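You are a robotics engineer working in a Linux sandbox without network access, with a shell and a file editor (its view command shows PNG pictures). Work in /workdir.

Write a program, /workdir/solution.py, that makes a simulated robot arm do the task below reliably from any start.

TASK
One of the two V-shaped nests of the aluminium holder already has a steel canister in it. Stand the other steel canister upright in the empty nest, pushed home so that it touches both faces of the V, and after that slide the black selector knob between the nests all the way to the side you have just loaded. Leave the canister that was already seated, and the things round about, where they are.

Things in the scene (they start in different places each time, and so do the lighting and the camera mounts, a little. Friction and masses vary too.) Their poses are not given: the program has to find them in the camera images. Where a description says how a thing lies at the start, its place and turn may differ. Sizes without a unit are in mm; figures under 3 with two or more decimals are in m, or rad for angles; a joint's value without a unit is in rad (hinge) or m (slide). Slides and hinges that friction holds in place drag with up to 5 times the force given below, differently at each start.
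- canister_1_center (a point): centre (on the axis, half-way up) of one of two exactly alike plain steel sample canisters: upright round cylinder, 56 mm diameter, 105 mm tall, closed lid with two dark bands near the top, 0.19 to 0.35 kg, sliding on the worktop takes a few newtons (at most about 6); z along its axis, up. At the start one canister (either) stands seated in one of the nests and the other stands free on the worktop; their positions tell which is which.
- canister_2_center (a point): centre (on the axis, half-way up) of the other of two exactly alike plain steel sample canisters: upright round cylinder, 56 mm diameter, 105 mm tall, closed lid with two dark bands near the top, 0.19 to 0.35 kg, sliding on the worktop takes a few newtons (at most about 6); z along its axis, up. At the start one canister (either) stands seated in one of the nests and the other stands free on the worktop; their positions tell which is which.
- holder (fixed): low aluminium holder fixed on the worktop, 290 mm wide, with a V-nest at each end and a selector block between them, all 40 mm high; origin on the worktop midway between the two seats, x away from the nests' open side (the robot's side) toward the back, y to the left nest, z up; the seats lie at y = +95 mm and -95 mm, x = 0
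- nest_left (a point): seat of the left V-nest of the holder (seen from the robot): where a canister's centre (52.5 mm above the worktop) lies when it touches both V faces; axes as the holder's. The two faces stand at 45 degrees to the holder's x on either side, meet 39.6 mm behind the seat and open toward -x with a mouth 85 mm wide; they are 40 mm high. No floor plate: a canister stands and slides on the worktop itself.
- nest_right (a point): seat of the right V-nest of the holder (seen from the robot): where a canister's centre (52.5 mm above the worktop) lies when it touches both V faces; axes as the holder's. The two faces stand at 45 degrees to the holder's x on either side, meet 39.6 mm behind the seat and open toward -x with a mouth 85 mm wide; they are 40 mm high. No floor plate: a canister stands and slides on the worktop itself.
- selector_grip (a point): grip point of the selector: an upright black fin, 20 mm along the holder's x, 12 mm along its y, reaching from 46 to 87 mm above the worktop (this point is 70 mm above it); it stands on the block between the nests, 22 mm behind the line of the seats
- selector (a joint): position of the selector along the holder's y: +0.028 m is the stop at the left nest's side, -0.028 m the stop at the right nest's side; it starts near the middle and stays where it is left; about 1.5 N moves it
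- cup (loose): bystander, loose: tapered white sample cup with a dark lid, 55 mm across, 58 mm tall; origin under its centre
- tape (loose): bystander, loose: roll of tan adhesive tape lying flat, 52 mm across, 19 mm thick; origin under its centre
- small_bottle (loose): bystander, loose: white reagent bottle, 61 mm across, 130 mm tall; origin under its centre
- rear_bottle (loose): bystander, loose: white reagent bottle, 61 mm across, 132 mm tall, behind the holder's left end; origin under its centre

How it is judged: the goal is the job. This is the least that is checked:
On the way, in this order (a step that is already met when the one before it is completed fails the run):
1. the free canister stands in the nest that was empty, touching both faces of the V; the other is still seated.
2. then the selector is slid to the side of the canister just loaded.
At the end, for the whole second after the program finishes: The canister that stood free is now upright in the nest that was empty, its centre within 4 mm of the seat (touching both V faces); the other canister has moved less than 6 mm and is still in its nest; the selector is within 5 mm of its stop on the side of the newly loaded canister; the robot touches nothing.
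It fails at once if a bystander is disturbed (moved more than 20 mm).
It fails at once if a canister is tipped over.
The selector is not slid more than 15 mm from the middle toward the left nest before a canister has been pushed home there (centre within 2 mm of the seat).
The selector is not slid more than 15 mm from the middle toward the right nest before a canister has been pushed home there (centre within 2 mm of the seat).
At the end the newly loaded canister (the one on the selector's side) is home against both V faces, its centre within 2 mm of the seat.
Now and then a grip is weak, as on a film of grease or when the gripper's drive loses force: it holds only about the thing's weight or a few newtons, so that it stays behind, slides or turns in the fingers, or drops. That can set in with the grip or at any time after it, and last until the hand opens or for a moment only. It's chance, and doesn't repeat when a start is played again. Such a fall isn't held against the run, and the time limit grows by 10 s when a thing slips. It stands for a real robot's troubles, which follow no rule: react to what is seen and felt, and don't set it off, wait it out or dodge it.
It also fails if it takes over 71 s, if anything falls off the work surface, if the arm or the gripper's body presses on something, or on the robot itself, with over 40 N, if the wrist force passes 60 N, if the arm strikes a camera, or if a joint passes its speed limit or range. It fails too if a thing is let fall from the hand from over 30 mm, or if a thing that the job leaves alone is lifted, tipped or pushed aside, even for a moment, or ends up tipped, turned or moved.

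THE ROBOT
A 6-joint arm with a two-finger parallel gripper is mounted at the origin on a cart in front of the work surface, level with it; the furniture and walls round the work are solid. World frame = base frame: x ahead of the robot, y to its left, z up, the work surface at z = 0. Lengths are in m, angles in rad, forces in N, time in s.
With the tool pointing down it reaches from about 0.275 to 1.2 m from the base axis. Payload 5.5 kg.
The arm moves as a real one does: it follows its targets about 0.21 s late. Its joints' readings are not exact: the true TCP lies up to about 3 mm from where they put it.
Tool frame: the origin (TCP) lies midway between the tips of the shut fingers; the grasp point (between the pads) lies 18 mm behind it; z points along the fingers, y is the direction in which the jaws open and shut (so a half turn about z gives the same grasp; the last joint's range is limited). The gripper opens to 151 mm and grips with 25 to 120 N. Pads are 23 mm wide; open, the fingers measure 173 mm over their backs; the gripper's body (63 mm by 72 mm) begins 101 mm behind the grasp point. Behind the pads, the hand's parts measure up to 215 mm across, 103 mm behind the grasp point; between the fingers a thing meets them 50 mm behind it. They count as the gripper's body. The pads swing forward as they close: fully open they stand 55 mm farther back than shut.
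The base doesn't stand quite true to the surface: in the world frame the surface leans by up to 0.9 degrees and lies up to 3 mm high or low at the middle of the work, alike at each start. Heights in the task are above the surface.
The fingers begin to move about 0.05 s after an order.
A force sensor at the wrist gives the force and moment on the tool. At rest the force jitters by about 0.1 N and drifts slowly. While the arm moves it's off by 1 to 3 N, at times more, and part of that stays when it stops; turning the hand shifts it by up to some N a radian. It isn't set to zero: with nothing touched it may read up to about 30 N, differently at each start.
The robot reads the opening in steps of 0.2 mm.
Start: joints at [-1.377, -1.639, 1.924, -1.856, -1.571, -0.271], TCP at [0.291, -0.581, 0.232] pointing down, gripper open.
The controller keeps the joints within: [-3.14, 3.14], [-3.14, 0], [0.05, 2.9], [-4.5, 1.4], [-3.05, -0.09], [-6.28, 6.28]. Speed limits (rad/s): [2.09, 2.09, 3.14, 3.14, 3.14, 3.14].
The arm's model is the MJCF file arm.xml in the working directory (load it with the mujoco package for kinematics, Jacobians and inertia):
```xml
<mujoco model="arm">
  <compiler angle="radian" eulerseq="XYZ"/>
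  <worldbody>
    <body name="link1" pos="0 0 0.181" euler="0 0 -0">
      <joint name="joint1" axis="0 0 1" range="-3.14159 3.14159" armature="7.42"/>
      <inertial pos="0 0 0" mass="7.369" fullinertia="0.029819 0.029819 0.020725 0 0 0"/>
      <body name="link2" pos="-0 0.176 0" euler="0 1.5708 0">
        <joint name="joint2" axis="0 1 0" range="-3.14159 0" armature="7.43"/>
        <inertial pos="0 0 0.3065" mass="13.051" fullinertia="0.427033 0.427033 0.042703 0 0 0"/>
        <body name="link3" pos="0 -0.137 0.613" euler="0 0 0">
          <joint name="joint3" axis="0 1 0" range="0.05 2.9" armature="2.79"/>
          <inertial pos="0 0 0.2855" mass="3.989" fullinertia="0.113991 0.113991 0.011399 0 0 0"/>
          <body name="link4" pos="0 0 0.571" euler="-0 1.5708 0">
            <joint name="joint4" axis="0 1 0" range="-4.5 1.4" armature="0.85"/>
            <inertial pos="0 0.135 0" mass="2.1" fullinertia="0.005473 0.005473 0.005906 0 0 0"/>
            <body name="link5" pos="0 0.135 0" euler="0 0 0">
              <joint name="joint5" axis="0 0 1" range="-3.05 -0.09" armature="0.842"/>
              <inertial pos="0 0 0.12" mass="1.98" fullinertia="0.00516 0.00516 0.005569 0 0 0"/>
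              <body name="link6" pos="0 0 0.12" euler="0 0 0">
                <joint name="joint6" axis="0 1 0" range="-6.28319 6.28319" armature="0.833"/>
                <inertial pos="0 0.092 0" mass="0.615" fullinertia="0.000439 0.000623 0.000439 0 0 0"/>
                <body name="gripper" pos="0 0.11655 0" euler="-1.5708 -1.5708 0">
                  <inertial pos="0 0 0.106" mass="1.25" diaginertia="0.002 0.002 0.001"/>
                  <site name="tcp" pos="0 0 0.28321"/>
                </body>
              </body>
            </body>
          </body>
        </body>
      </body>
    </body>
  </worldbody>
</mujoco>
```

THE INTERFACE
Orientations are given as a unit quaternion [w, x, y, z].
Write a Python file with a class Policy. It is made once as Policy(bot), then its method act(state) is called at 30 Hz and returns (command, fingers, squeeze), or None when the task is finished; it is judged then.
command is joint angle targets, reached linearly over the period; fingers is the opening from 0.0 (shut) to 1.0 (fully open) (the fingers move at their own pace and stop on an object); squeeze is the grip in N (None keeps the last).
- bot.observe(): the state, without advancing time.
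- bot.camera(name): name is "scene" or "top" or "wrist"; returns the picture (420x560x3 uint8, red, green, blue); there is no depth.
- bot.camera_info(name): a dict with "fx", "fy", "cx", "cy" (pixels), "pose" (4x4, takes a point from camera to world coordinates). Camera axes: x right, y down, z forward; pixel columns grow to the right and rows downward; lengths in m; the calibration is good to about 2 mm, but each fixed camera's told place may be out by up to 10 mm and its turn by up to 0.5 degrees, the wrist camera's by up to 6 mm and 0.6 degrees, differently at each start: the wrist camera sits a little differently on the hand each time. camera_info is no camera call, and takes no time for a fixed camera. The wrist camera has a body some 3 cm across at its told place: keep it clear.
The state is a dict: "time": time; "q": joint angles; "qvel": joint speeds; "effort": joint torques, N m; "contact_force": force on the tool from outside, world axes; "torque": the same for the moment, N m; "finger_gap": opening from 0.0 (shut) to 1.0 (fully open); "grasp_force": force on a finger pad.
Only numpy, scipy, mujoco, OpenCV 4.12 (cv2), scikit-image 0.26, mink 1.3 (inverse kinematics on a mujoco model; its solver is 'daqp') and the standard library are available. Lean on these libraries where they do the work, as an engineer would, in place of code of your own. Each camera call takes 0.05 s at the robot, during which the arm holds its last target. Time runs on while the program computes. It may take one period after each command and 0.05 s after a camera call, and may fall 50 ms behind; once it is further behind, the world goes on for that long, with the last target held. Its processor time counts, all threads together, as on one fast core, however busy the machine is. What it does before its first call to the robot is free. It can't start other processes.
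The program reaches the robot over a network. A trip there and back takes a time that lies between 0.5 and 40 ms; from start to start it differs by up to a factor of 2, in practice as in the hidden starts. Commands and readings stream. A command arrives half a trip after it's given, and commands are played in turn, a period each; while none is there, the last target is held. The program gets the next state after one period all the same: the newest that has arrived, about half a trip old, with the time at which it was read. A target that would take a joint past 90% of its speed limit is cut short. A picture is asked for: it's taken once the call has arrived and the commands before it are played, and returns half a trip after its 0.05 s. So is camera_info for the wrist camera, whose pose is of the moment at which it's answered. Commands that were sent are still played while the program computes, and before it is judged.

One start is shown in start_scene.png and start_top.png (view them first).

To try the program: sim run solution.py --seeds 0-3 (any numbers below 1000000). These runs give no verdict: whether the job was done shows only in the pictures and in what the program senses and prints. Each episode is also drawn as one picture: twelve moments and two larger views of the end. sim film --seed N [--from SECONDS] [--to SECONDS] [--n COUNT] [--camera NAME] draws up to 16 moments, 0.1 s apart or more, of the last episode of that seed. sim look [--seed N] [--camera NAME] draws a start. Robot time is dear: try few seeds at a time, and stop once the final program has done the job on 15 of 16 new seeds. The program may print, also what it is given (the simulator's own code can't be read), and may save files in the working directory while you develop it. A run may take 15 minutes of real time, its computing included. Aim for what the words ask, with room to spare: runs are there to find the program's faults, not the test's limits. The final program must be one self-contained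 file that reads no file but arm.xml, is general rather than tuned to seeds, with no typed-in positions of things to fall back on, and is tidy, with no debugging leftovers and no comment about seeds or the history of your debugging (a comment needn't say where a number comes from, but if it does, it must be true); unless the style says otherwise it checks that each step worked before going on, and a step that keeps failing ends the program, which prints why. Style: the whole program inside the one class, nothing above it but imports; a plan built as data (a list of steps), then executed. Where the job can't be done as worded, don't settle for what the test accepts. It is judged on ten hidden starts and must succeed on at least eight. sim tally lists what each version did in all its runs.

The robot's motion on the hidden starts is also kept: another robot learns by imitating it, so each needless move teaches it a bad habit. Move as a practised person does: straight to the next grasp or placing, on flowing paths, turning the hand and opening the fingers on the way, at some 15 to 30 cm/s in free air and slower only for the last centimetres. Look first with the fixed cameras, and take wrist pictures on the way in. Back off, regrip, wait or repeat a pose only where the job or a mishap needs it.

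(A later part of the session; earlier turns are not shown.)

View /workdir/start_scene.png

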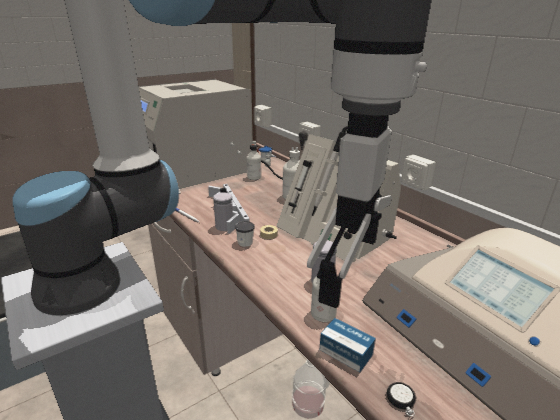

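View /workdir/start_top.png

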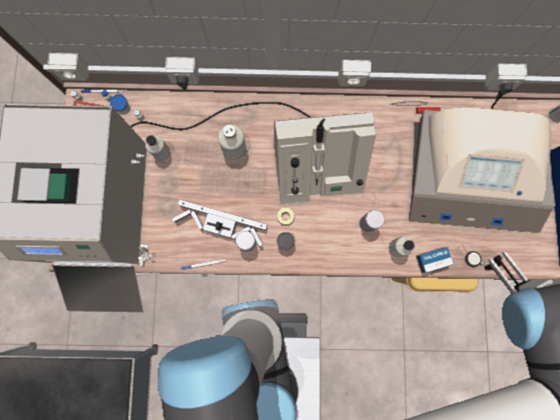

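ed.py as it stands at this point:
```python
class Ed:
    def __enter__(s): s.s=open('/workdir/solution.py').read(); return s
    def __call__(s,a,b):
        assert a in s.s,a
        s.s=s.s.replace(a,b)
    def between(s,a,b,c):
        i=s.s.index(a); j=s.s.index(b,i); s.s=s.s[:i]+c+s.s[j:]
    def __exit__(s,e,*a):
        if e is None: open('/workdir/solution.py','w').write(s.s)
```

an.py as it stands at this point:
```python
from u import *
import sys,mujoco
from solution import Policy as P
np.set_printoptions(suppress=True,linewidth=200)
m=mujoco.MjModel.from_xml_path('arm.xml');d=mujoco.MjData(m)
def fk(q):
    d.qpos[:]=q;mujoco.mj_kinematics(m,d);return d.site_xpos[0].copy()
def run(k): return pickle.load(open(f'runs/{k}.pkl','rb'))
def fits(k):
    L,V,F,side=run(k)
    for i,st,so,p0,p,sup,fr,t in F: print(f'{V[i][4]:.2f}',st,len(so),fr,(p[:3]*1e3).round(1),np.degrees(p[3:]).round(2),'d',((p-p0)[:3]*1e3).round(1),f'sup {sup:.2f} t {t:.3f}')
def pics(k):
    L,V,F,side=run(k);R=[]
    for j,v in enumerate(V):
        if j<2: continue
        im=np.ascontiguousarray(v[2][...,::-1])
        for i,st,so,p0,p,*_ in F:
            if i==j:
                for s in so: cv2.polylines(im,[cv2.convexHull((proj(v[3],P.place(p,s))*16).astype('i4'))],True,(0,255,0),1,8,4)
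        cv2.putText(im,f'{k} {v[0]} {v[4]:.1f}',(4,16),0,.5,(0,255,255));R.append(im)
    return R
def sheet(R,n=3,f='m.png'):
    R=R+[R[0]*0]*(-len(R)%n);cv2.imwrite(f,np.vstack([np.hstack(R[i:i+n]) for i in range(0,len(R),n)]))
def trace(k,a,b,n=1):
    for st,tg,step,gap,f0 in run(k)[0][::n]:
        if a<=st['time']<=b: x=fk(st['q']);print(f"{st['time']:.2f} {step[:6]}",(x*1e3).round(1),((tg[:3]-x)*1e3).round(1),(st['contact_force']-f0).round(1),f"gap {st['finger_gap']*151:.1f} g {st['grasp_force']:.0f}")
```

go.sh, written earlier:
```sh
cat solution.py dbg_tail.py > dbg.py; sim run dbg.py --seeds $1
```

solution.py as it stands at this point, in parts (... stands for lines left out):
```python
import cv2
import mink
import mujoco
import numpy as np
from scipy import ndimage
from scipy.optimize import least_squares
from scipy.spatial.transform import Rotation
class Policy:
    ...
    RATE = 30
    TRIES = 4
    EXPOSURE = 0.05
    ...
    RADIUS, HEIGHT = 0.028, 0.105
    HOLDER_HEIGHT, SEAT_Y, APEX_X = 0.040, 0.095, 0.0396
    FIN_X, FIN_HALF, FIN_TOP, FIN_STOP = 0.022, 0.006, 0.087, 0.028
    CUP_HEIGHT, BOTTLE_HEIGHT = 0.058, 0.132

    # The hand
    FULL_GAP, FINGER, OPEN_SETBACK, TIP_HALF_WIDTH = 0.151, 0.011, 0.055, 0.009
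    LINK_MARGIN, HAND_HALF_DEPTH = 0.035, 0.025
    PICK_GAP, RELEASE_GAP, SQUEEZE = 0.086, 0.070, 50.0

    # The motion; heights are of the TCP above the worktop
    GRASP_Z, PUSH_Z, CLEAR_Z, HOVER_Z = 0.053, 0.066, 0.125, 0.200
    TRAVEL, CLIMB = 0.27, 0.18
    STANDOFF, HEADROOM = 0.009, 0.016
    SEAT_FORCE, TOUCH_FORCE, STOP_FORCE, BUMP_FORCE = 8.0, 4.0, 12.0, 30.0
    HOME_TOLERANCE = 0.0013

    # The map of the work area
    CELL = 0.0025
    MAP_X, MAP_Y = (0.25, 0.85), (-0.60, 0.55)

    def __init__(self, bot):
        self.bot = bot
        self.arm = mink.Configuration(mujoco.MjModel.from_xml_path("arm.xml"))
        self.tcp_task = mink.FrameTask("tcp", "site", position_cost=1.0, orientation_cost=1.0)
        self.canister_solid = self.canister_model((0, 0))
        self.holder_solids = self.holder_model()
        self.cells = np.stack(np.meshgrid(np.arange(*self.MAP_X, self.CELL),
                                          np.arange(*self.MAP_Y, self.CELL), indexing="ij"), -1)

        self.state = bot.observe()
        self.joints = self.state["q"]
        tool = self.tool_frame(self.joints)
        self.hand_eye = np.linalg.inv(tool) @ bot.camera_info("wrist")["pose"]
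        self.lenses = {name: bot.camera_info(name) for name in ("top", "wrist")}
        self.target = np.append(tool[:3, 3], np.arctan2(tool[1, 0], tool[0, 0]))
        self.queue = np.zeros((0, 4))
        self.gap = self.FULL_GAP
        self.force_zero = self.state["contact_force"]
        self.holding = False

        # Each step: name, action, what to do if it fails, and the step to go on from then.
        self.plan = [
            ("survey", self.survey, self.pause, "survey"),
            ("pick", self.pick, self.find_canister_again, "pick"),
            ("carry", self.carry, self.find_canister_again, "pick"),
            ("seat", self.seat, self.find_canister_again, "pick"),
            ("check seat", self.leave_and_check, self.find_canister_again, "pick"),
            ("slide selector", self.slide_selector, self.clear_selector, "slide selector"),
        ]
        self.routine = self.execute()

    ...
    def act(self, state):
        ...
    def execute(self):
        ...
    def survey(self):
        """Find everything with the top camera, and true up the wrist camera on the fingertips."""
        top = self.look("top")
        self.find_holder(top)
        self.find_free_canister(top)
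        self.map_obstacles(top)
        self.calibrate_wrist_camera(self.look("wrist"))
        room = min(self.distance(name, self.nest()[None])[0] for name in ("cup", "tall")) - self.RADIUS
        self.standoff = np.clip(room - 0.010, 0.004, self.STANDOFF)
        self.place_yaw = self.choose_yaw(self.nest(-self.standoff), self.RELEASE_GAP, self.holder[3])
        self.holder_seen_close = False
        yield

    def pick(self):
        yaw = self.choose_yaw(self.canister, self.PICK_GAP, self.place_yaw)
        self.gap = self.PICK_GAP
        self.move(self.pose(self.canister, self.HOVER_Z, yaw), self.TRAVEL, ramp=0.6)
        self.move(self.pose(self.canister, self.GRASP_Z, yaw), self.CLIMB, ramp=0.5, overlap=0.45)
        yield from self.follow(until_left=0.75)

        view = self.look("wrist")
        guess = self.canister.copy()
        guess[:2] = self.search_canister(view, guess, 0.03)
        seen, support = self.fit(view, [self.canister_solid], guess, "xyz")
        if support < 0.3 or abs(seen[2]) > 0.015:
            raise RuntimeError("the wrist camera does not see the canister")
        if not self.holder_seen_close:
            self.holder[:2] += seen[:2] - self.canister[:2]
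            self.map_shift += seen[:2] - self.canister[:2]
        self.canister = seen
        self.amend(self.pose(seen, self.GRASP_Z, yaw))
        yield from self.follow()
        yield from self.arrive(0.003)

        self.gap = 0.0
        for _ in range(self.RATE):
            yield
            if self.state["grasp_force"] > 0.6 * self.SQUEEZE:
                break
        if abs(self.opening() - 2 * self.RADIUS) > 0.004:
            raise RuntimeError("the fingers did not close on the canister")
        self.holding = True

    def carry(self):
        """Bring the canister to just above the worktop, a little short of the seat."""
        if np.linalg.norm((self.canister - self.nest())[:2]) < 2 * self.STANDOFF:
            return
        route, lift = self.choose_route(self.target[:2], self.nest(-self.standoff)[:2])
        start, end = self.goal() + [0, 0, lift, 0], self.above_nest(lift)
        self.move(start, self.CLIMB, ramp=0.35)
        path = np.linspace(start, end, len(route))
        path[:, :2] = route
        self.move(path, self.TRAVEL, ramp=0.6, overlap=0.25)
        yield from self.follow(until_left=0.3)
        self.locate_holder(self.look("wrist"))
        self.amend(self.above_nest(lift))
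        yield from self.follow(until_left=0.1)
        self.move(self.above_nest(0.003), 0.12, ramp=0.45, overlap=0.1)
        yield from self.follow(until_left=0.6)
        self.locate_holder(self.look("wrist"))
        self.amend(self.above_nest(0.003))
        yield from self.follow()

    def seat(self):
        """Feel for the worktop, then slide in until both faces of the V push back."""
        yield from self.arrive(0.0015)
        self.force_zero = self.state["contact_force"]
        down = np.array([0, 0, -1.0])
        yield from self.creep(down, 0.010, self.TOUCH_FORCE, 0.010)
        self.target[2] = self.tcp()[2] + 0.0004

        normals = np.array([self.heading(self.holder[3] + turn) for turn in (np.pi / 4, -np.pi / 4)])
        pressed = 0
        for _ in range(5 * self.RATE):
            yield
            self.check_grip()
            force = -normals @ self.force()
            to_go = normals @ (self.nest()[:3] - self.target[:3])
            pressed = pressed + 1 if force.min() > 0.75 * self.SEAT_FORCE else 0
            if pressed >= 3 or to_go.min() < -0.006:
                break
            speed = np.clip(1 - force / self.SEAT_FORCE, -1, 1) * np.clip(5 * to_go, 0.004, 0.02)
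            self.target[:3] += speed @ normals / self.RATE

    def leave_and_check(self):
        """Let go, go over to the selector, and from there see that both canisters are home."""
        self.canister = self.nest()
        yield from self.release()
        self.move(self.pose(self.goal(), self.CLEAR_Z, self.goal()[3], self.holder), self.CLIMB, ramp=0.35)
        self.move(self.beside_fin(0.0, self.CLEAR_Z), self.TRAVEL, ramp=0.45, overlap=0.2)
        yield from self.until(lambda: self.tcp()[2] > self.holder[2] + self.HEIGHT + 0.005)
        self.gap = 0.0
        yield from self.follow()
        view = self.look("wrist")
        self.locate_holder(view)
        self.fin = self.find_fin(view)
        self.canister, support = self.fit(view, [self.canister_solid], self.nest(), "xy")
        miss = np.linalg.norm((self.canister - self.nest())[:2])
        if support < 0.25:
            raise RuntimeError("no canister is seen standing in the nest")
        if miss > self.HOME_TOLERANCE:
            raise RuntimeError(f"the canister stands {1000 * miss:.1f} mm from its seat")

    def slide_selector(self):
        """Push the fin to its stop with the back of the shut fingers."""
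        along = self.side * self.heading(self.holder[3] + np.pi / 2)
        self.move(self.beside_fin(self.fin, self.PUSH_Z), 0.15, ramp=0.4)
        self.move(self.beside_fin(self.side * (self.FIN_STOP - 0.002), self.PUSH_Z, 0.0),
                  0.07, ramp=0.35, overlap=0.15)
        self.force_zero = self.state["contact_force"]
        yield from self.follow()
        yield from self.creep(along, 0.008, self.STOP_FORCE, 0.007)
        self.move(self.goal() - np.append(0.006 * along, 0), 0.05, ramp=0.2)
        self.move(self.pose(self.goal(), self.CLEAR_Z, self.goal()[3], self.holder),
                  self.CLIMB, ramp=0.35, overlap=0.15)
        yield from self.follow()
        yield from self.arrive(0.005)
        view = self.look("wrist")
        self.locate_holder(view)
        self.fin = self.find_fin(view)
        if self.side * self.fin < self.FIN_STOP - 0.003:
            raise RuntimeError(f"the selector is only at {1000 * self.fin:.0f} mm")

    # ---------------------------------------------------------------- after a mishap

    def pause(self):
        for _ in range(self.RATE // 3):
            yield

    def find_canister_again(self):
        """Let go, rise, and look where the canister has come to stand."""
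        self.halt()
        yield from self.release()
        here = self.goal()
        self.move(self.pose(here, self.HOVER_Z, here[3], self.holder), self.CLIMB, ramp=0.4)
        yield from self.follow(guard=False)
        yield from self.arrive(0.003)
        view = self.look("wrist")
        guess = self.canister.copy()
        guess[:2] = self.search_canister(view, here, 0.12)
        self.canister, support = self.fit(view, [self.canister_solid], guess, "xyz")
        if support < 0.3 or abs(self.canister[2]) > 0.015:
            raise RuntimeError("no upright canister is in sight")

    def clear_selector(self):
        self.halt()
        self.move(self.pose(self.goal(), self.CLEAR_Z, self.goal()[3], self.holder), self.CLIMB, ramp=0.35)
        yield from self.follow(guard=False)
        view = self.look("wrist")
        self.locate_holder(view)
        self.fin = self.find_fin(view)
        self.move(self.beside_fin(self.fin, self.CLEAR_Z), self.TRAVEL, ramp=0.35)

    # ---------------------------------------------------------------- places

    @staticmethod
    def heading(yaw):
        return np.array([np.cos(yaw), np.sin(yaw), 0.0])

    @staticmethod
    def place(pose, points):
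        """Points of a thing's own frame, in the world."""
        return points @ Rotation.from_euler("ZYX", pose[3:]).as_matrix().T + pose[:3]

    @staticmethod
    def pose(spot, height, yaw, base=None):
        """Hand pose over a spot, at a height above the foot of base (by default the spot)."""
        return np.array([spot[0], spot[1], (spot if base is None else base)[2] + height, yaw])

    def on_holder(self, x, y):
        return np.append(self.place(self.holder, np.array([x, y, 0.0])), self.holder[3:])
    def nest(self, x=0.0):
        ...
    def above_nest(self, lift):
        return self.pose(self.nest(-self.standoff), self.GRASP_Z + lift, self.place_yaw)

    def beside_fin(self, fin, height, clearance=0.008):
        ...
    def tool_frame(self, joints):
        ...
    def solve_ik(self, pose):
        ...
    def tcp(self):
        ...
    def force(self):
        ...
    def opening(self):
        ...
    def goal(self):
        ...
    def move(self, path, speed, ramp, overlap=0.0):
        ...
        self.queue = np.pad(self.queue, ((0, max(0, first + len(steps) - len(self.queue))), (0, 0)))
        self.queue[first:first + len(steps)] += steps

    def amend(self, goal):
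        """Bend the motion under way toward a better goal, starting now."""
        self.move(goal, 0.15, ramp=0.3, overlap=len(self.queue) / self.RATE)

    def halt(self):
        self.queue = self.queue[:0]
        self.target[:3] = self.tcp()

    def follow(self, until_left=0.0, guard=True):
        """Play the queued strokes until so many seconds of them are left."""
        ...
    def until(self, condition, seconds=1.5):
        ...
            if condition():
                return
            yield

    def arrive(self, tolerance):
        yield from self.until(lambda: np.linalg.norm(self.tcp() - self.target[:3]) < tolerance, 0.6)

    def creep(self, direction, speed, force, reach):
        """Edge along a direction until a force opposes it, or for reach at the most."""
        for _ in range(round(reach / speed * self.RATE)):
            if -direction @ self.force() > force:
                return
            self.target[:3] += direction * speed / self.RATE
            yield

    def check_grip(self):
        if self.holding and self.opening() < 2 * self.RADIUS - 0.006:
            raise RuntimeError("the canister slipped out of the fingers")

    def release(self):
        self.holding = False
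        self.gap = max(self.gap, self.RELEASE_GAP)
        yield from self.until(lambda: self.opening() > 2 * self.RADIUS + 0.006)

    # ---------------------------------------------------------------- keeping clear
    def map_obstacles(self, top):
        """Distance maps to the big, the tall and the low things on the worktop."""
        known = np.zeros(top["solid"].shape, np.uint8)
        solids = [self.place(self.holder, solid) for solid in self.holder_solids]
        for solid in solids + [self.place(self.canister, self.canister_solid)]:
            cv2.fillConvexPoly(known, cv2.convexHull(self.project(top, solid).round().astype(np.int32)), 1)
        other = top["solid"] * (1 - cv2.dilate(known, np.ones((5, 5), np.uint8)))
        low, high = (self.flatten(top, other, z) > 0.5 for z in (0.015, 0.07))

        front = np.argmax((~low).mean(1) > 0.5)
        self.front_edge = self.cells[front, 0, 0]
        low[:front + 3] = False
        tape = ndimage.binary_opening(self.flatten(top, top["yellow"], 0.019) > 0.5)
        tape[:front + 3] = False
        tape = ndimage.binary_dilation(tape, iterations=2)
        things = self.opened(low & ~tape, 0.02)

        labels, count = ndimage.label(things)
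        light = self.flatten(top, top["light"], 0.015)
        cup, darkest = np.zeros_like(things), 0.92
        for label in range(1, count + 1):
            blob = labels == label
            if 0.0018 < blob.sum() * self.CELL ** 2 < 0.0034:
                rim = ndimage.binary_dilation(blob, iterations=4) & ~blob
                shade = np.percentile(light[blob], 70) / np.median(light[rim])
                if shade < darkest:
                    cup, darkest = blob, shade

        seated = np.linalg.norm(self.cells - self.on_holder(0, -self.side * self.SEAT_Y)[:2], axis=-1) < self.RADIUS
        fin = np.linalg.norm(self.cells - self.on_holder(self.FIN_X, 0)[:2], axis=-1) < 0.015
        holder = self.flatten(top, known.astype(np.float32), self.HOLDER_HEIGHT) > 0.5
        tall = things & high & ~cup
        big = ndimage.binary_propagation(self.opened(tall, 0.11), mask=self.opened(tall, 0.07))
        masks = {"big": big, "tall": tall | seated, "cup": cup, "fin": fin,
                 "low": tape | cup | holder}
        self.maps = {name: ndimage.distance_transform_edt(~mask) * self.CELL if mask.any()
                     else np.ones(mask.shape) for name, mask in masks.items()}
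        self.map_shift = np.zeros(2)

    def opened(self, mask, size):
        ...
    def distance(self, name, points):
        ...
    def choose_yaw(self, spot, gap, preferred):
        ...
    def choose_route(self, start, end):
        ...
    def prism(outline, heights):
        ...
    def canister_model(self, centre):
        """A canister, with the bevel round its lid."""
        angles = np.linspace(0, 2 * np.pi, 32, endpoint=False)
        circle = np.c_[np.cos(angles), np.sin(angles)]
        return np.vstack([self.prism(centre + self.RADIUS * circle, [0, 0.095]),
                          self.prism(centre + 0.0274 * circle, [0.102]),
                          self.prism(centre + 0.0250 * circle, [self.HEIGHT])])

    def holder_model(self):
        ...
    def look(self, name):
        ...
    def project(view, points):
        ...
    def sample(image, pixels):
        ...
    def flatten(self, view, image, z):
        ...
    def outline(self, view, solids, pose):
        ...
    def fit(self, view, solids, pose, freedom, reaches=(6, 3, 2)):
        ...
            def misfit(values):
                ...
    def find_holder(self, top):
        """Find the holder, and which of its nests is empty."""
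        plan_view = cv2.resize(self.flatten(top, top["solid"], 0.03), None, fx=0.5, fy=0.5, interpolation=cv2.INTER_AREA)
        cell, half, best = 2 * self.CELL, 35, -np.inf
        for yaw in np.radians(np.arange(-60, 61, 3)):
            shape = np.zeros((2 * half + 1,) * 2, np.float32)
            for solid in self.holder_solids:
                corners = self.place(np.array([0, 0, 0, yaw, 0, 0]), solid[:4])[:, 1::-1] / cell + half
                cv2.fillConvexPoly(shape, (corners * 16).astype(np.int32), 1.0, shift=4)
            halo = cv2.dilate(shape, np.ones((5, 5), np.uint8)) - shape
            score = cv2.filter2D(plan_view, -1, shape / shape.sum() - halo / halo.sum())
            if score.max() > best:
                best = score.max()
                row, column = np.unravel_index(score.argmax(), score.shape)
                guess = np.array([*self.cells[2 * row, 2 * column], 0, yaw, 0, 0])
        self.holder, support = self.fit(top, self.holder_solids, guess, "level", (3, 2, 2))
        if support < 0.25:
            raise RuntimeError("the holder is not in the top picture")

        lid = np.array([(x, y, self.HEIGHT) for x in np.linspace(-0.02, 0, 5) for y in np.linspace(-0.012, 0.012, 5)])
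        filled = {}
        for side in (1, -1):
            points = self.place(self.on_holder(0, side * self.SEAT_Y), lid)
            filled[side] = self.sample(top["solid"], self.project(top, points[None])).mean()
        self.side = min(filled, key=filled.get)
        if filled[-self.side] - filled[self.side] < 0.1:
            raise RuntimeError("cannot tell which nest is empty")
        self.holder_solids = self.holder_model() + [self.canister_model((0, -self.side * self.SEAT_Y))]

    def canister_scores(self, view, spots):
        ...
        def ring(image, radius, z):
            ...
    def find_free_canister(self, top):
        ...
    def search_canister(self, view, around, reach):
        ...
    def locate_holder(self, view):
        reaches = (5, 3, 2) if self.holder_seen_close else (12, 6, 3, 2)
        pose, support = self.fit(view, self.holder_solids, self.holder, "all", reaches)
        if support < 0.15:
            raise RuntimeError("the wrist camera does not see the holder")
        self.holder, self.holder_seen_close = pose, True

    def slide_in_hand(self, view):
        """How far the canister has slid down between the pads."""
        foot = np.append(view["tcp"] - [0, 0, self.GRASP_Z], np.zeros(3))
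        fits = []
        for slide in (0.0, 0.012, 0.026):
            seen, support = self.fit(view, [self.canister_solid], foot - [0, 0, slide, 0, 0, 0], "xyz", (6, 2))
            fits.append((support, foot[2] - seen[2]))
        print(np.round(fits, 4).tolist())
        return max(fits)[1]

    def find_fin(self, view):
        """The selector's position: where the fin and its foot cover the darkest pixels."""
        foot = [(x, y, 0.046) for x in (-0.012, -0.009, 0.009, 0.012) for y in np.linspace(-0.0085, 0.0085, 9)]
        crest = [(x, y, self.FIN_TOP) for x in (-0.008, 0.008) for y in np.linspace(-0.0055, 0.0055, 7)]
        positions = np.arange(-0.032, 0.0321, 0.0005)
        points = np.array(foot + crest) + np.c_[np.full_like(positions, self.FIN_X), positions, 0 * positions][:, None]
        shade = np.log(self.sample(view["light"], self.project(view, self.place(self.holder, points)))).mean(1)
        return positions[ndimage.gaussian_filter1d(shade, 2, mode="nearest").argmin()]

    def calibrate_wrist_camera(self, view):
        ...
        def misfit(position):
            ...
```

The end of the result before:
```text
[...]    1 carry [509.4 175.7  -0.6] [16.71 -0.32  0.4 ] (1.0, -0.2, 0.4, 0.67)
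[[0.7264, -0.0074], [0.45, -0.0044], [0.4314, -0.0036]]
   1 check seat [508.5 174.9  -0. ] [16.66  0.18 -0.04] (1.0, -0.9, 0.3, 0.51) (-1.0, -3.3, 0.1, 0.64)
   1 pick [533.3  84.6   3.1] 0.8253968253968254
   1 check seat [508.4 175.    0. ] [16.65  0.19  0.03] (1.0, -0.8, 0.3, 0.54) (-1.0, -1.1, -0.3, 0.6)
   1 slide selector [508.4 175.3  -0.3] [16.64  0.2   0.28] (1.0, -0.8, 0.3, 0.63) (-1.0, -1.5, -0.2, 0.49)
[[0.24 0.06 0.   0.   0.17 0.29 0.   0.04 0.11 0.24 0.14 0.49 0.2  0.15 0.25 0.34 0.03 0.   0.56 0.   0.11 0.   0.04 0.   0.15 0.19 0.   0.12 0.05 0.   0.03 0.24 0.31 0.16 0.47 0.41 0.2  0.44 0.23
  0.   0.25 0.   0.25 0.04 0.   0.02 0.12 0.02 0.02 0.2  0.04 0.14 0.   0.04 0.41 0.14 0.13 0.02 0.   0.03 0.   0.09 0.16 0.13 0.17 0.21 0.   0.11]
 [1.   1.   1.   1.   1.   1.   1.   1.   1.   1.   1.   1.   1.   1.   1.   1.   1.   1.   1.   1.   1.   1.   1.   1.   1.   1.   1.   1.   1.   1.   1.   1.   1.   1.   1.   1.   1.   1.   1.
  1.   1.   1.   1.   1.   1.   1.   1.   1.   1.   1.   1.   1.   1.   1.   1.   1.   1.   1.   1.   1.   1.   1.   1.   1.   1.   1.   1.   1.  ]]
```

```bash
cd /workdir; python - <<'E'
from ed import Ed
with Ed() as r:
    r("0.0274 * circle","0.0277 * circle")
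    r("filled[self.side] < 0.1:","filled[self.side] < 0.2:")
    r.between("    def slide_in_hand(","    def find_fin(",'''    def slide_in_hand(self, view):
        """How far the canister has slid down between the pads."""
        foot = np.append(view["tcp"] - [0, 0, self.GRASP_Z], np.zeros(3))
        best, slide = 0.25, 0.0
        for guess in (0.0, 0.012, 0.026):
            seen, support = self.fit(view, [self.canister_solid], foot - [0, 0, guess, 0, 0, 0], "xyz", (6, 2))
            if support > best:
                best, slide = support, foot[2] - seen[2]
            if best > 0.55:
                break
        return slide

''')
    r.between("    def carry(self)","    def slide_selector",'''    def carry(self):
        """Bring the canister over the nest and down, a little short of the seat."""
        self.slide = 0.0
        if np.linalg.norm((self.canister - self.nest())[:2]) < self.STANDOFF:
            return
        route, lift = self.choose_route(self.target[:2], self.nest(-self.standoff)[:2])
        path = np.linspace(self.goal() + [0, 0, lift, 0], self.above_nest(lift), len(route))
        path[:, :2] = route
        self.move(path[0], self.CLIMB, ramp=0.35)
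        rising = len(self.queue)
        self.move(path, self.TRAVEL, ramp=0.6, overlap=0.25)
        yield from self.follow(until_left=(len(self.queue) - rising) / self.RATE)
        if self.slide_in_hand(self.look("wrist")) > self.SLIDE_LIMIT:
            raise RuntimeError("the canister is sliding out of the fingers")

        yield from self.follow(until_left=0.35)
        self.sight_nest()
        self.amend(self.above_nest(lift))
        self.move(self.above_nest(0.002), 0.15, ramp=0.45, overlap=0.12)
        yield from self.follow(until_left=0.6)
        self.sight_nest()
        self.amend(self.above_nest(0.002))

    def seat(self):
        """Feel for the worktop, then slide in until both faces of the V push back."""
        yield from self.touch_down()
        if self.tcp()[2] > self.above_nest(0.02)[2]:
            raise RuntimeError("the canister came down on something")

        normals = np.array([self.heading(self.holder[3] + turn) for turn in (np.pi / 4, -np.pi / 4)])
        pressed = 0
        for _ in range(4 * self.RATE):
            yield
            self.check_grip()
            force = -normals @ self.force()
            pressed = pressed + 1 if force.min() > 0.7 * self.SEAT_FORCE else 0
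            overrun = normals @ (self.tcp() - self.nest()[:3])
            if pressed >= 2 or overrun.min() > 0.002 or overrun.max() > 0.004:
                break
            to_go = normals @ (self.nest()[:3] - self.target[:3])
            speed = np.clip(1 - force / self.SEAT_FORCE, -1, 1) * np.clip(6 * to_go, 0.003, 0.025)
            self.target[:3] += speed @ normals / self.RATE

    def leave_and_check(self):
        """Let go, go over to the selector, and from there see that the canister is home."""
        yield from self.release()
        self.rise(self.CLEAR_Z)
        self.move(self.beside_fin(0.0, self.CLEAR_Z), self.TRAVEL, ramp=0.45, overlap=0.2)
        yield from self.until(lambda: self.tcp()[2] > self.holder[2] + self.HEIGHT + 0.005)
        self.gap = 0.0
        yield from self.follow()
        view = self.sight_selector()
        seen, support = self.fit(view, [self.canister_solid], self.nest(), "xy")
        if support < 0.3:
            raise RuntimeError("no canister is seen standing in the nest")
        self.canister, self.canister_known = seen, True
        miss = np.linalg.norm((seen - self.nest())[:2])
        if miss > self.HOME_TOLERANCE:
            raise RuntimeError(f"the canister stands {1000 * miss:.1f} mm from its seat")

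''')
    r.between("    def slide_selector","    # ---------------------------------------------------------------- places",'''    def slide_selector(self):
        """Push the fin to its stop with the back of the shut fingers."""
        along = self.side * self.heading(self.holder[3] + np.pi / 2)
        self.move(self.beside_fin(self.fin, self.PUSH_Z), 0.15, ramp=0.4)
        self.move(self.beside_fin(self.side * (self.FIN_STOP - 0.002), self.PUSH_Z, 0.0),
                  0.07, ramp=0.35, overlap=0.15)
        yield from self.follow()
        self.force_zero = self.state["contact_force"]
        yield from self.creep(along, 0.007, 0.007)
        self.move(self.goal() - np.append(0.007 * along, 0), 0.06, ramp=0.15)
        self.rise(self.CLEAR_Z, overlap=0.1)
        yield from self.follow()
        self.sight_selector()
        if self.side * self.fin < self.FIN_STOP - 0.0035:
            raise RuntimeError(f"the selector is only at {1000 * self.fin:.0f} mm")

    # ---------------------------------------------------------------- after a mishap

    def pause(self):
        yield from self.until(lambda: False, 0.3)

    def find_canister_again(self):
        """Put the canister down if it is still in the hand, and look where it stands."""
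        self.halt()
        if self.holding and not self.dropped():
            yield from self.put_down()
        if self.canister_known:
            return
        yield from self.release()
        here = self.goal()
        for back, height in ((0.03, self.HOVER_Z), (0.10, 0.30)):
            self.rise(self.HOVER_Z)
            self.move(self.pose(here[:3] - [back, 0, 0], height, here[3], self.holder),
                      self.TRAVEL, ramp=0.4, overlap=0.25)
            yield from self.follow(guard=False)
            view = self.look("wrist")
            guess = np.append(self.search_canister(view, here, 0.09 + back), np.zeros(4))
            self.canister, support = self.fit(view, [self.canister_solid], guess, "xyz")
            if support > 0.45 and abs(self.canister[2]) < 0.012:
                self.canister_known = True
                return
        raise RuntimeError("no upright canister is in sight")

    def put_down(self):
        """Stand the held canister on the nearest clear bit of worktop."""
        room = np.minimum(self.maps["low"], self.maps["tall"] - 0.02) - self.RADIUS
        spots = self.cells[(room > 0.008) & (self.cells[..., 0] > self.front_edge + 0.04)] + self.map_shift
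        spot = spots[np.linalg.norm(spots - self.target[:2], axis=1).argmin()]
        height = max(self.target[2], self.holder[2] + self.GRASP_Z + self.slide) + 0.005
        self.move([*spot, height, self.target[3]], 0.15, ramp=0.3)
        self.move(self.pose(spot, self.GRASP_Z, self.target[3], self.holder), 0.03, ramp=0.3, overlap=0.05)
        yield from self.follow(until_left=len(self.queue) / self.RATE - 0.3, guard=False)
        self.holding = False
        yield from self.touch_down()

    def clear_selector(self):
        self.halt()
        self.rise(self.CLEAR_Z)
        yield from self.follow(guard=False)
        self.sight_selector()
        self.move(self.beside_fin(self.fin, self.CLEAR_Z), self.TRAVEL, ramp=0.35)

''')
    r("self.GRASP_Z + lift, self.place_yaw","self.GRASP_Z + self.slide + lift, self.place_yaw")
    r.between("    def creep(","    def release(",'''    def creep(self, direction, speed, reach):
        """Edge along a direction until a force opposes it, or for reach at the most."""
        for _ in range(round(reach / speed * self.RATE)):
            if -direction @ self.force() > self.TOUCH_FORCE:
                return
            self.target[:3] += direction * speed / self.RATE
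            yield

    def touch_down(self):
        """Finish the descent under way, stopping at the first touch, and take the load off."""
        self.force_zero = self.state["contact_force"]
        while len(self.queue) and self.force()[2] < self.TOUCH_FORCE:
            yield
            self.check_grip()
        self.queue = self.queue[:0]
        yield from self.creep(np.array([0, 0, -1.0]), 0.008, 0.007)
        self.target[2] = self.tcp()[2] + 0.0003

    def dropped(self):
        return self.opening() < 2 * self.RADIUS - 0.006

    def check_grip(self):
        if self.holding and self.dropped():
            raise RuntimeError("the canister slipped out of the fingers")

''')
    r('''    def halt(self):''','''    def rise(self, height, overlap=0.0):
        goal = self.goal()
        goal[2] = max(goal[2], self.holder[2] + height)
        self.move(goal, self.CLIMB, ramp=0.35, overlap=overlap)

    def halt(self):''')
    r('''    def slide_in_hand(''','''    def sight_nest(self):
        view = self.look("wrist")
        self.locate_holder(view)
        self.slide = self.slide_in_hand(view)

    def sight_selector(self):
        view = self.look("wrist")
        self.locate_holder(view)
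        self.fin = self.find_fin(view)
        return view

    def slide_in_hand(''')
    r('''        view = self.look("wrist")
        guess = self.canister.copy()
''','''        view = self.look("wrist")
        self.canister_known = False
        guess = self.canister.copy()
''')
    r("yield from self.arrive(0.003)\n\n        self.gap = 0.0","yield from self.arrive(0.006)\n\n        self.gap = 0.0")
    r("SEAT_FORCE, TOUCH_FORCE, STOP_FORCE, BUMP_FORCE = 8.0, 4.0, 12.0, 30.0\n    HOME_TOLERANCE = 0.0013","SEAT_FORCE, TOUCH_FORCE, BUMP_FORCE = 6.0, 4.5, 30.0\n    HOME_TOLERANCE, SLIDE_LIMIT = 0.0015, 0.005")
    r("0.070, 50.0","0.070, 60.0")
    r("        self.holding = False\n\n        # Each","        self.holding = False\n        self.slide = 0.0\n        self.canister_known = False\n        self.holder_seen_close = False\n\n        # Each")
    r("        self.holder_seen_close = False\n        yield\n","        yield\n")
    r('''        for solid in solids + [self.place(self.canister, self.canister_solid)]:
            cv2.fillConvexPoly(known, cv2.convexHull(self.project(top, solid).round().astype(np.int32)), 1)
''','''        for solid in solids + [self.place(self.canister, self.canister_solid)]:
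            cv2.fillConvexPoly(known, cv2.convexHull(self.project(top, solid).round().astype(np.int32)), 1)
''')
    r('''        holder = self.flatten(top, known.astype(np.float32), self.HOLDER_HEIGHT) > 0.5
''','''        holder = ((self.flatten(top, known.astype(np.float32), self.HOLDER_HEIGHT) > 0.5)
                  & (np.linalg.norm(self.cells - self.canister[:2], axis=-1) > 2 * self.RADIUS))
''')
    r('''        if not self.holder_seen_close:
            self.holder[:2] += seen[:2] - self.canister[:2]
            self.map_shift += seen[:2] - self.canister[:2]
''','''        if self.map_shift is None:
            self.map_shift = seen[:2] - self.canister[:2]
            self.holder[:2] += self.map_shift
''') if False else None
E
sh go.sh 2-7; python -c "
from an import *
for k in range(2,8): print(k);fits(k)" | grep -v survey
```

```text
seed 2: ran (14.47 s, 0.27 s of it while the program computed)
  peaks (forces smoothed over 0.04 s; joint_speed as a share of its limit): {'wrist_N': 24.4, 'joint_speed': 0.35}
  printed:
    Done: the canister is home and the selector is on its side.
    survey@0.0 pick@0.5 carry@4.2 seat@6.8 check seat@8.7 slide selector@10.3 side -1 fin -0.0275 miss [-0.61  0.28]
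    log 5
seed 3: ran (14.29 s, 0.23 s of it while the program computed)
  peaks (forces smoothed over 0.04 s; joint_speed as a share of its limit): {'wrist_N': 25.39, 'joint_speed': 0.33}
  printed:
    Done: the canister is home and the selector is on its side.
    survey@0.0 pick@0.4 carry@3.5 seat@6.5 check seat@8.2 slide selector@9.9 side -1 fin -0.027 miss [-1.14 -0.21]
    log 2
seed 4: ran (14.87 s, 0.24 s of it while the program computed)
  peaks (forces smoothed over 0.04 s; joint_speed as a share of its limit): {'wrist_N': 17.59, 'joint_speed': 0.29}
  printed:
    Done: the canister is home and the selector is on its side.
    survey@0.0 pick@0.4 carry@4.0 seat@7.2 check seat@9.3 slide selector@10.8 side 1 fin 0.0265 miss [-0.71  0.68]
    log 3
seed 5: ran (16.32 s, 0.22 s of it while the program computed)
  peaks (forces smoothed over 0.04 s; joint_speed as a share of its limit): {'wrist_N': 16.87, 'joint_speed': 0.31}
  printed:
    Done: the canister is home and the selector is on its side.
    survey@0.0 pick@0.4 carry@4.3 seat@8.2 check seat@9.9 slide selector@11.8 side 1 fin 0.026 miss [-0.37  0.18]
    log 4
seed 6: ran (14.27 s, 0.22 s of it while the program computed)
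  peaks (forces smoothed over 0.04 s; joint_speed as a share of its limit): {'wrist_N': 19.76, 'joint_speed': 0.29}
  printed:
    Done: the canister is home and the selector is on its side.
    survey@0.0 pick@0.4 carry@3.9 seat@6.3 check seat@8.2 slide selector@9.9 side -1 fin -0.026 miss [-0.66 -0.49]
    log 6
seed 7: ran (15.9 s, 0.22 s of it while the program computed)
  peaks (forces smoothed over 0.04 s; joint_speed as a share of its limit): {'wrist_N': 16.62, 'joint_speed': 0.36}
  printed:
    Done: the canister is home and the selector is on its side.
    survey@0.0 pick@0.4 carry@3.4 seat@7.1 check seat@10.0 slide selector@11.6 side 1 fin 0.0265 miss [-1.34  0.84]
    log 7
seed 2 drawn, picture: /workdir/pics/film_17_2.png
seed 3 drawn, picture: /workdir/pics/film_17_3.png
seed 4 drawn, picture: /workdir/pics/film_17_4.png
seed 5 drawn, picture: /workdir/pics/film_17_5.png
seed 6 drawn, picture: /workdir/pics/film_17_6.png
seed 7 drawn, picture: /workdir/pics/film_17_7.png
6 run
2
2.36 pick 1 xyz [ 382.1 -298.7    1.9] [0. 0. 0.] d [1.2 0.2 1.9] sup 0.71 t 0.012
4.25 carry 1 xyz [ 382.5 -298.1   64.2] [0. 0. 0.] d [0.4 0.1 3.1] sup 0.44 t 0.008
4.25 carry 1 xyz [ 381.6 -297.8   56.5] [0. 0. 0.] d [-0.6  0.4  7.4] sup 0.47 t 0.012
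4.25 carry 1 xyz [ 381.3 -297.7   55.4] [0. 0. 0.] d [-0.9  0.5 20.2] sup 0.44 t 0.012
5.88 carry 7 all [547.3 145.9   0.1] [ 4.54 -1.11  0.57] d [-1.3 -3.9  0.1] sup 0.62 t 0.031
5.88 carry 1 xyz [492.   14.   76.3] [0. 0. 0.] d [ 0.4 -0.2  1.5] sup 0.60 t 0.008
6.48 carry 7 all [546.5 145.9   0.3] [ 4.48 -0.82  0.39] d [-0.8  0.   0.2] sup 0.64 t 0.025
6.48 carry 1 xyz [545.   50.1  69.7] [0. 0. 0.] d [ 0.1 -0.   1.1] sup 0.69 t 0.008
9.95 check seat 7 all [544.5 144.4   0.2] [ 4.37 -0.17  0.19] d [-2.  -1.4 -0.1] sup 0.59 t 0.022
9.95 check seat 1 xy [550.8  49.6  -0.1] [ 4.37 -0.17  0.19] d [-0.9 -0.1  0. ] sup 0.47 t 0.012
12.98 slide selector 7 all [544.6 144.5   0.2] [ 4.43 -0.21  0.22] d [ 0.1  0.1 -0. ] sup 0.59 t 0.010
3
2.88 pick 1 xyz [ 433.2 -223.4    1.6] [0. 0. 0.] d [0.6 2.4 1.6] sup 0.95 t 0.012
4.78 carry 1 xyz [ 434.  -222.7   61.9] [0. 0. 0.] d [ 0.2 -0.1  0.4] sup 0.56 t 0.006
6.62 carry 7 all [543.1 145.8  -1.8] [ 6.92 -0.65 -0.25] d [-2.9  2.2 -1.8] sup 0.66 t 0.027
6.62 carry 1 xyz [489.8 179.9  69.9] [0. 0. 0.] d [ 0.1  0.  -4.7] sup 0.69 t 0.008
7.22 carry 7 all [541.2 143.6  -1.8] [ 6.95  0.08 -1.22] d [-1.9 -2.2 -0.1] sup 0.62 t 0.022
7.22 carry 1 xyz [522.2 237.8  67.3] [0. 0. 0.] d [-0.   0.  -5.6] sup 0.79 t 0.004
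10.82 check seat 7 all [541.8 144.6  -0.1] [ 6.98  0.13 -0.57] d [0.5 1.  1.7] sup 0.57 t 0.019
10.82 check seat 1 xy [529.3 239.1  -1.1] [ 6.98  0.13 -0.57] d [-0.9  0.2  0. ] sup 0.59 t 0.004
13.57 slide selector 7 all [541.7 144.1   0.2] [ 7.04  0.   -0.75] d [-0.1 -0.4  0.3] sup 0.58 t 0.018
4
3.24 pick 1 xyz [ 527.6 -295.3    2.3] [0. 0. 0.] d [-2.7 -0.8  2.3] sup 0.89 t 0.008
5.14 carry 1 xyz [ 527.5 -295.8   61.3] [0. 0. 0.] d [ 0.4 -1.1 -1.1] sup 0.57 t 0.011
7.61 carry 7 all [508.4 219.5  -2.3] [ 4.86 -1.3  -0.85] d [-3.8 -2.  -2.3] sup 0.63 t 0.030
7.61 carry 1 xyz [459.3 254.1  74.4] [0. 0. 0.] d [ 0.  -0.9 -0.3] sup 0.64 t 0.008
8.21 carry 7 all [507.4 219.4  -3.2] [ 4.87 -1.01 -0.95] d [-1.1 -0.1 -1. ] sup 0.50 t 0.022
8.21 carry 1 xyz [491.  311.5  67.4] [0. 0. 0.] d [ 0.1 -0.9 -0.1] sup 0.57 t 0.008
11.81 check seat 7 all [507.8 221.9  -1.2] [ 4.98 -0.09 -0.66] d [0.4 2.5 2.1] sup 0.60 t 0.012
11.81 check seat 1 xy [498.8 316.5  -2.3] [ 4.98 -0.09 -0.66] d [-0.8 -0.1  0. ] sup 0.55 t 0.004
15.01 slide selector 7 all [507.3 221.6  -1.3] [ 4.94 -0.18 -0.89] d [-0.5 -0.3 -0.1] sup 0.59 t 0.019
5
3.10 pick 1 xyz [ 450.5 -136.1    1.6] [0. 0. 0.] d [ 1.4 -0.5  1.6] sup 0.95 t 0.008
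4.90 carry 1 xyz [ 449.5 -135.5   44. ] [0. 0. 0.] d [-0.4 -0.  -0.2] sup 0.57 t 0.008
6.30 carry 7 all [542.2 221.   -2.2] [-15.47  -1.28   0.14] d [-0.1 -4.9 -2.2] sup 0.57 t 0.030
6.30 carry 1 xyz [446.8 105.5  57.4] [0. 0. 0.] d [-0.3 -0.1  0.3] sup 0.59 t 0.008
6.77 carry 7 all [540.3 220.9  -2. ] [-15.54  -0.79   0.06] d [-1.9 -0.1  0.2] sup 0.63 t 0.019
6.77 carry 1 xyz [503.5 131.6  53.6] [0. 0. 0.] d [-0.5 -0.1 -0.2] sup 0.73 t 0.008
10.30 check seat 7 all [538.6 221.3   0. ] [-15.57  -0.29  -0.11] d [-1.6  0.4  2. ] sup 0.61 t 0.021
10.30 check seat 1 xy [512.5 130.    0.2] [-15.57  -0.29  -0.11] d [-0.7  0.2  0. ] sup 0.55 t 0.012
13.17 slide selector 7 all [538.6 221.2  -0.1] [-15.58  -0.22  -0.  ] d [-0.  -0.1 -0.1] sup 0.59 t 0.016
6
2.78 pick 1 xyz [ 413.8 -228.5    1.9] [0. 0. 0.] d [-0.3  2.6  1.9] sup 1.00 t 0.014
4.59 carry 1 xyz [ 415.2 -227.5   50.3] [0. 0. 0.] d [1.  0.1 5.9] sup 0.39 t 0.011
4.59 carry 1 xyz [ 414.5 -227.6   44.4] [0. 0. 0.] d [ 0.2 -0.  12. ] sup 0.52 t 0.010
4.59 carry 1 xyz [ 413.3 -227.7   36.4] [0. 0. 0.] d [-0.9 -0.1 18. ] sup 0.44 t 0.014
5.83 carry 7 all [542.4 157.9  -0.6] [-3.34 -0.51  0.72] d [ 0.4 -2.6 -0.6] sup 0.57 t 0.028
5.83 carry 1 xyz [496.1   5.4  56.6] [0. 0. 0.] d [ 0.4 -0.1  0.1] sup 0.49 t 0.008
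5.83 carry 1 xyz [495.2   5.5  51.1] [0. 0. 0.] d [-0.5  0.   6.6] sup 0.37 t 0.008
5.83 carry 1 xyz [495.1   5.5  50.4] [0. 0. 0.] d [-0.7 -0.1 20. ] sup 0.30 t 0.012
6.31 carry 7 all [541.6 157.3   0.5] [-3.4  -0.56  0.5 ] d [-0.8 -0.7  1. ] sup 0.66 t 0.024
6.31 carry 1 xyz [525.8  60.4  54.1] [0. 0. 0.] d [ 0.1 -0.1 -0.2] sup 0.73 t 0.008
9.88 check seat 7 all [540.3 156.9   0.8] [-3.45 -0.    0.33] d [-1.3 -0.4  0.3] sup 0.61 t 0.027
9.88 check seat 1 xy [534.   62.    0.3] [-3.45 -0.    0.33] d [-0.6 -0.1  0. ] sup 0.56 t 0.012
12.96 slide selector 7 all [540.5 157.3   0.5] [-3.49  0.08  0.45] d [ 0.2  0.4 -0.3] sup 0.60 t 0.021
7
2.33 pick 1 xyz [ 410.3 -319.9    3.4] [0. 0. 0.] d [-0.6  2.5  3.4] sup 1.00 t 0.008
4.22 carry 1 xyz [ 411.2 -319.5   62.7] [0. 0. 0.] d [ 0.5 -0.4 -0.8] sup 0.59 t 0.012
6.53 carry 7 all [438.8 161.5  -3. ] [ 2.95 -0.52 -0.34] d [-0.4 -4.5 -3. ] sup 0.68 t 0.036
6.53 carry 1 xyz [397.9 197.   74.2] [0. 0. 0.] d [ 0.7 -0.2 -0.7] sup 0.70 t 0.014
7.12 carry 7 all [438.1 160.8  -3.5] [ 2.97 -0.07 -1.03] d [-0.7 -0.6 -0.4] sup 0.63 t 0.025
7.12 carry 1 xyz [425.  254.9  67.2] [0. 0. 0.] d [ 0.7 -0.2 -0.9] sup 0.67 t 0.010
11.56 check seat 7 all [438.5 161.9  -1.8] [ 3.03  0.09 -0.69] d [0.4 1.  1.7] sup 0.58 t 0.015
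11.56 check seat 1 xy [432.1 257.1  -3. ] [ 3.03  0.09 -0.69] d [-1.4  0.4  0. ] sup 0.62 t 0.008
14.59 slide selector 7 all [438.5 161.4  -2.1] [ 3.06  0.09 -0.98] d [-0.  -0.4 -0.3] sup 0.58 t 0.020
```

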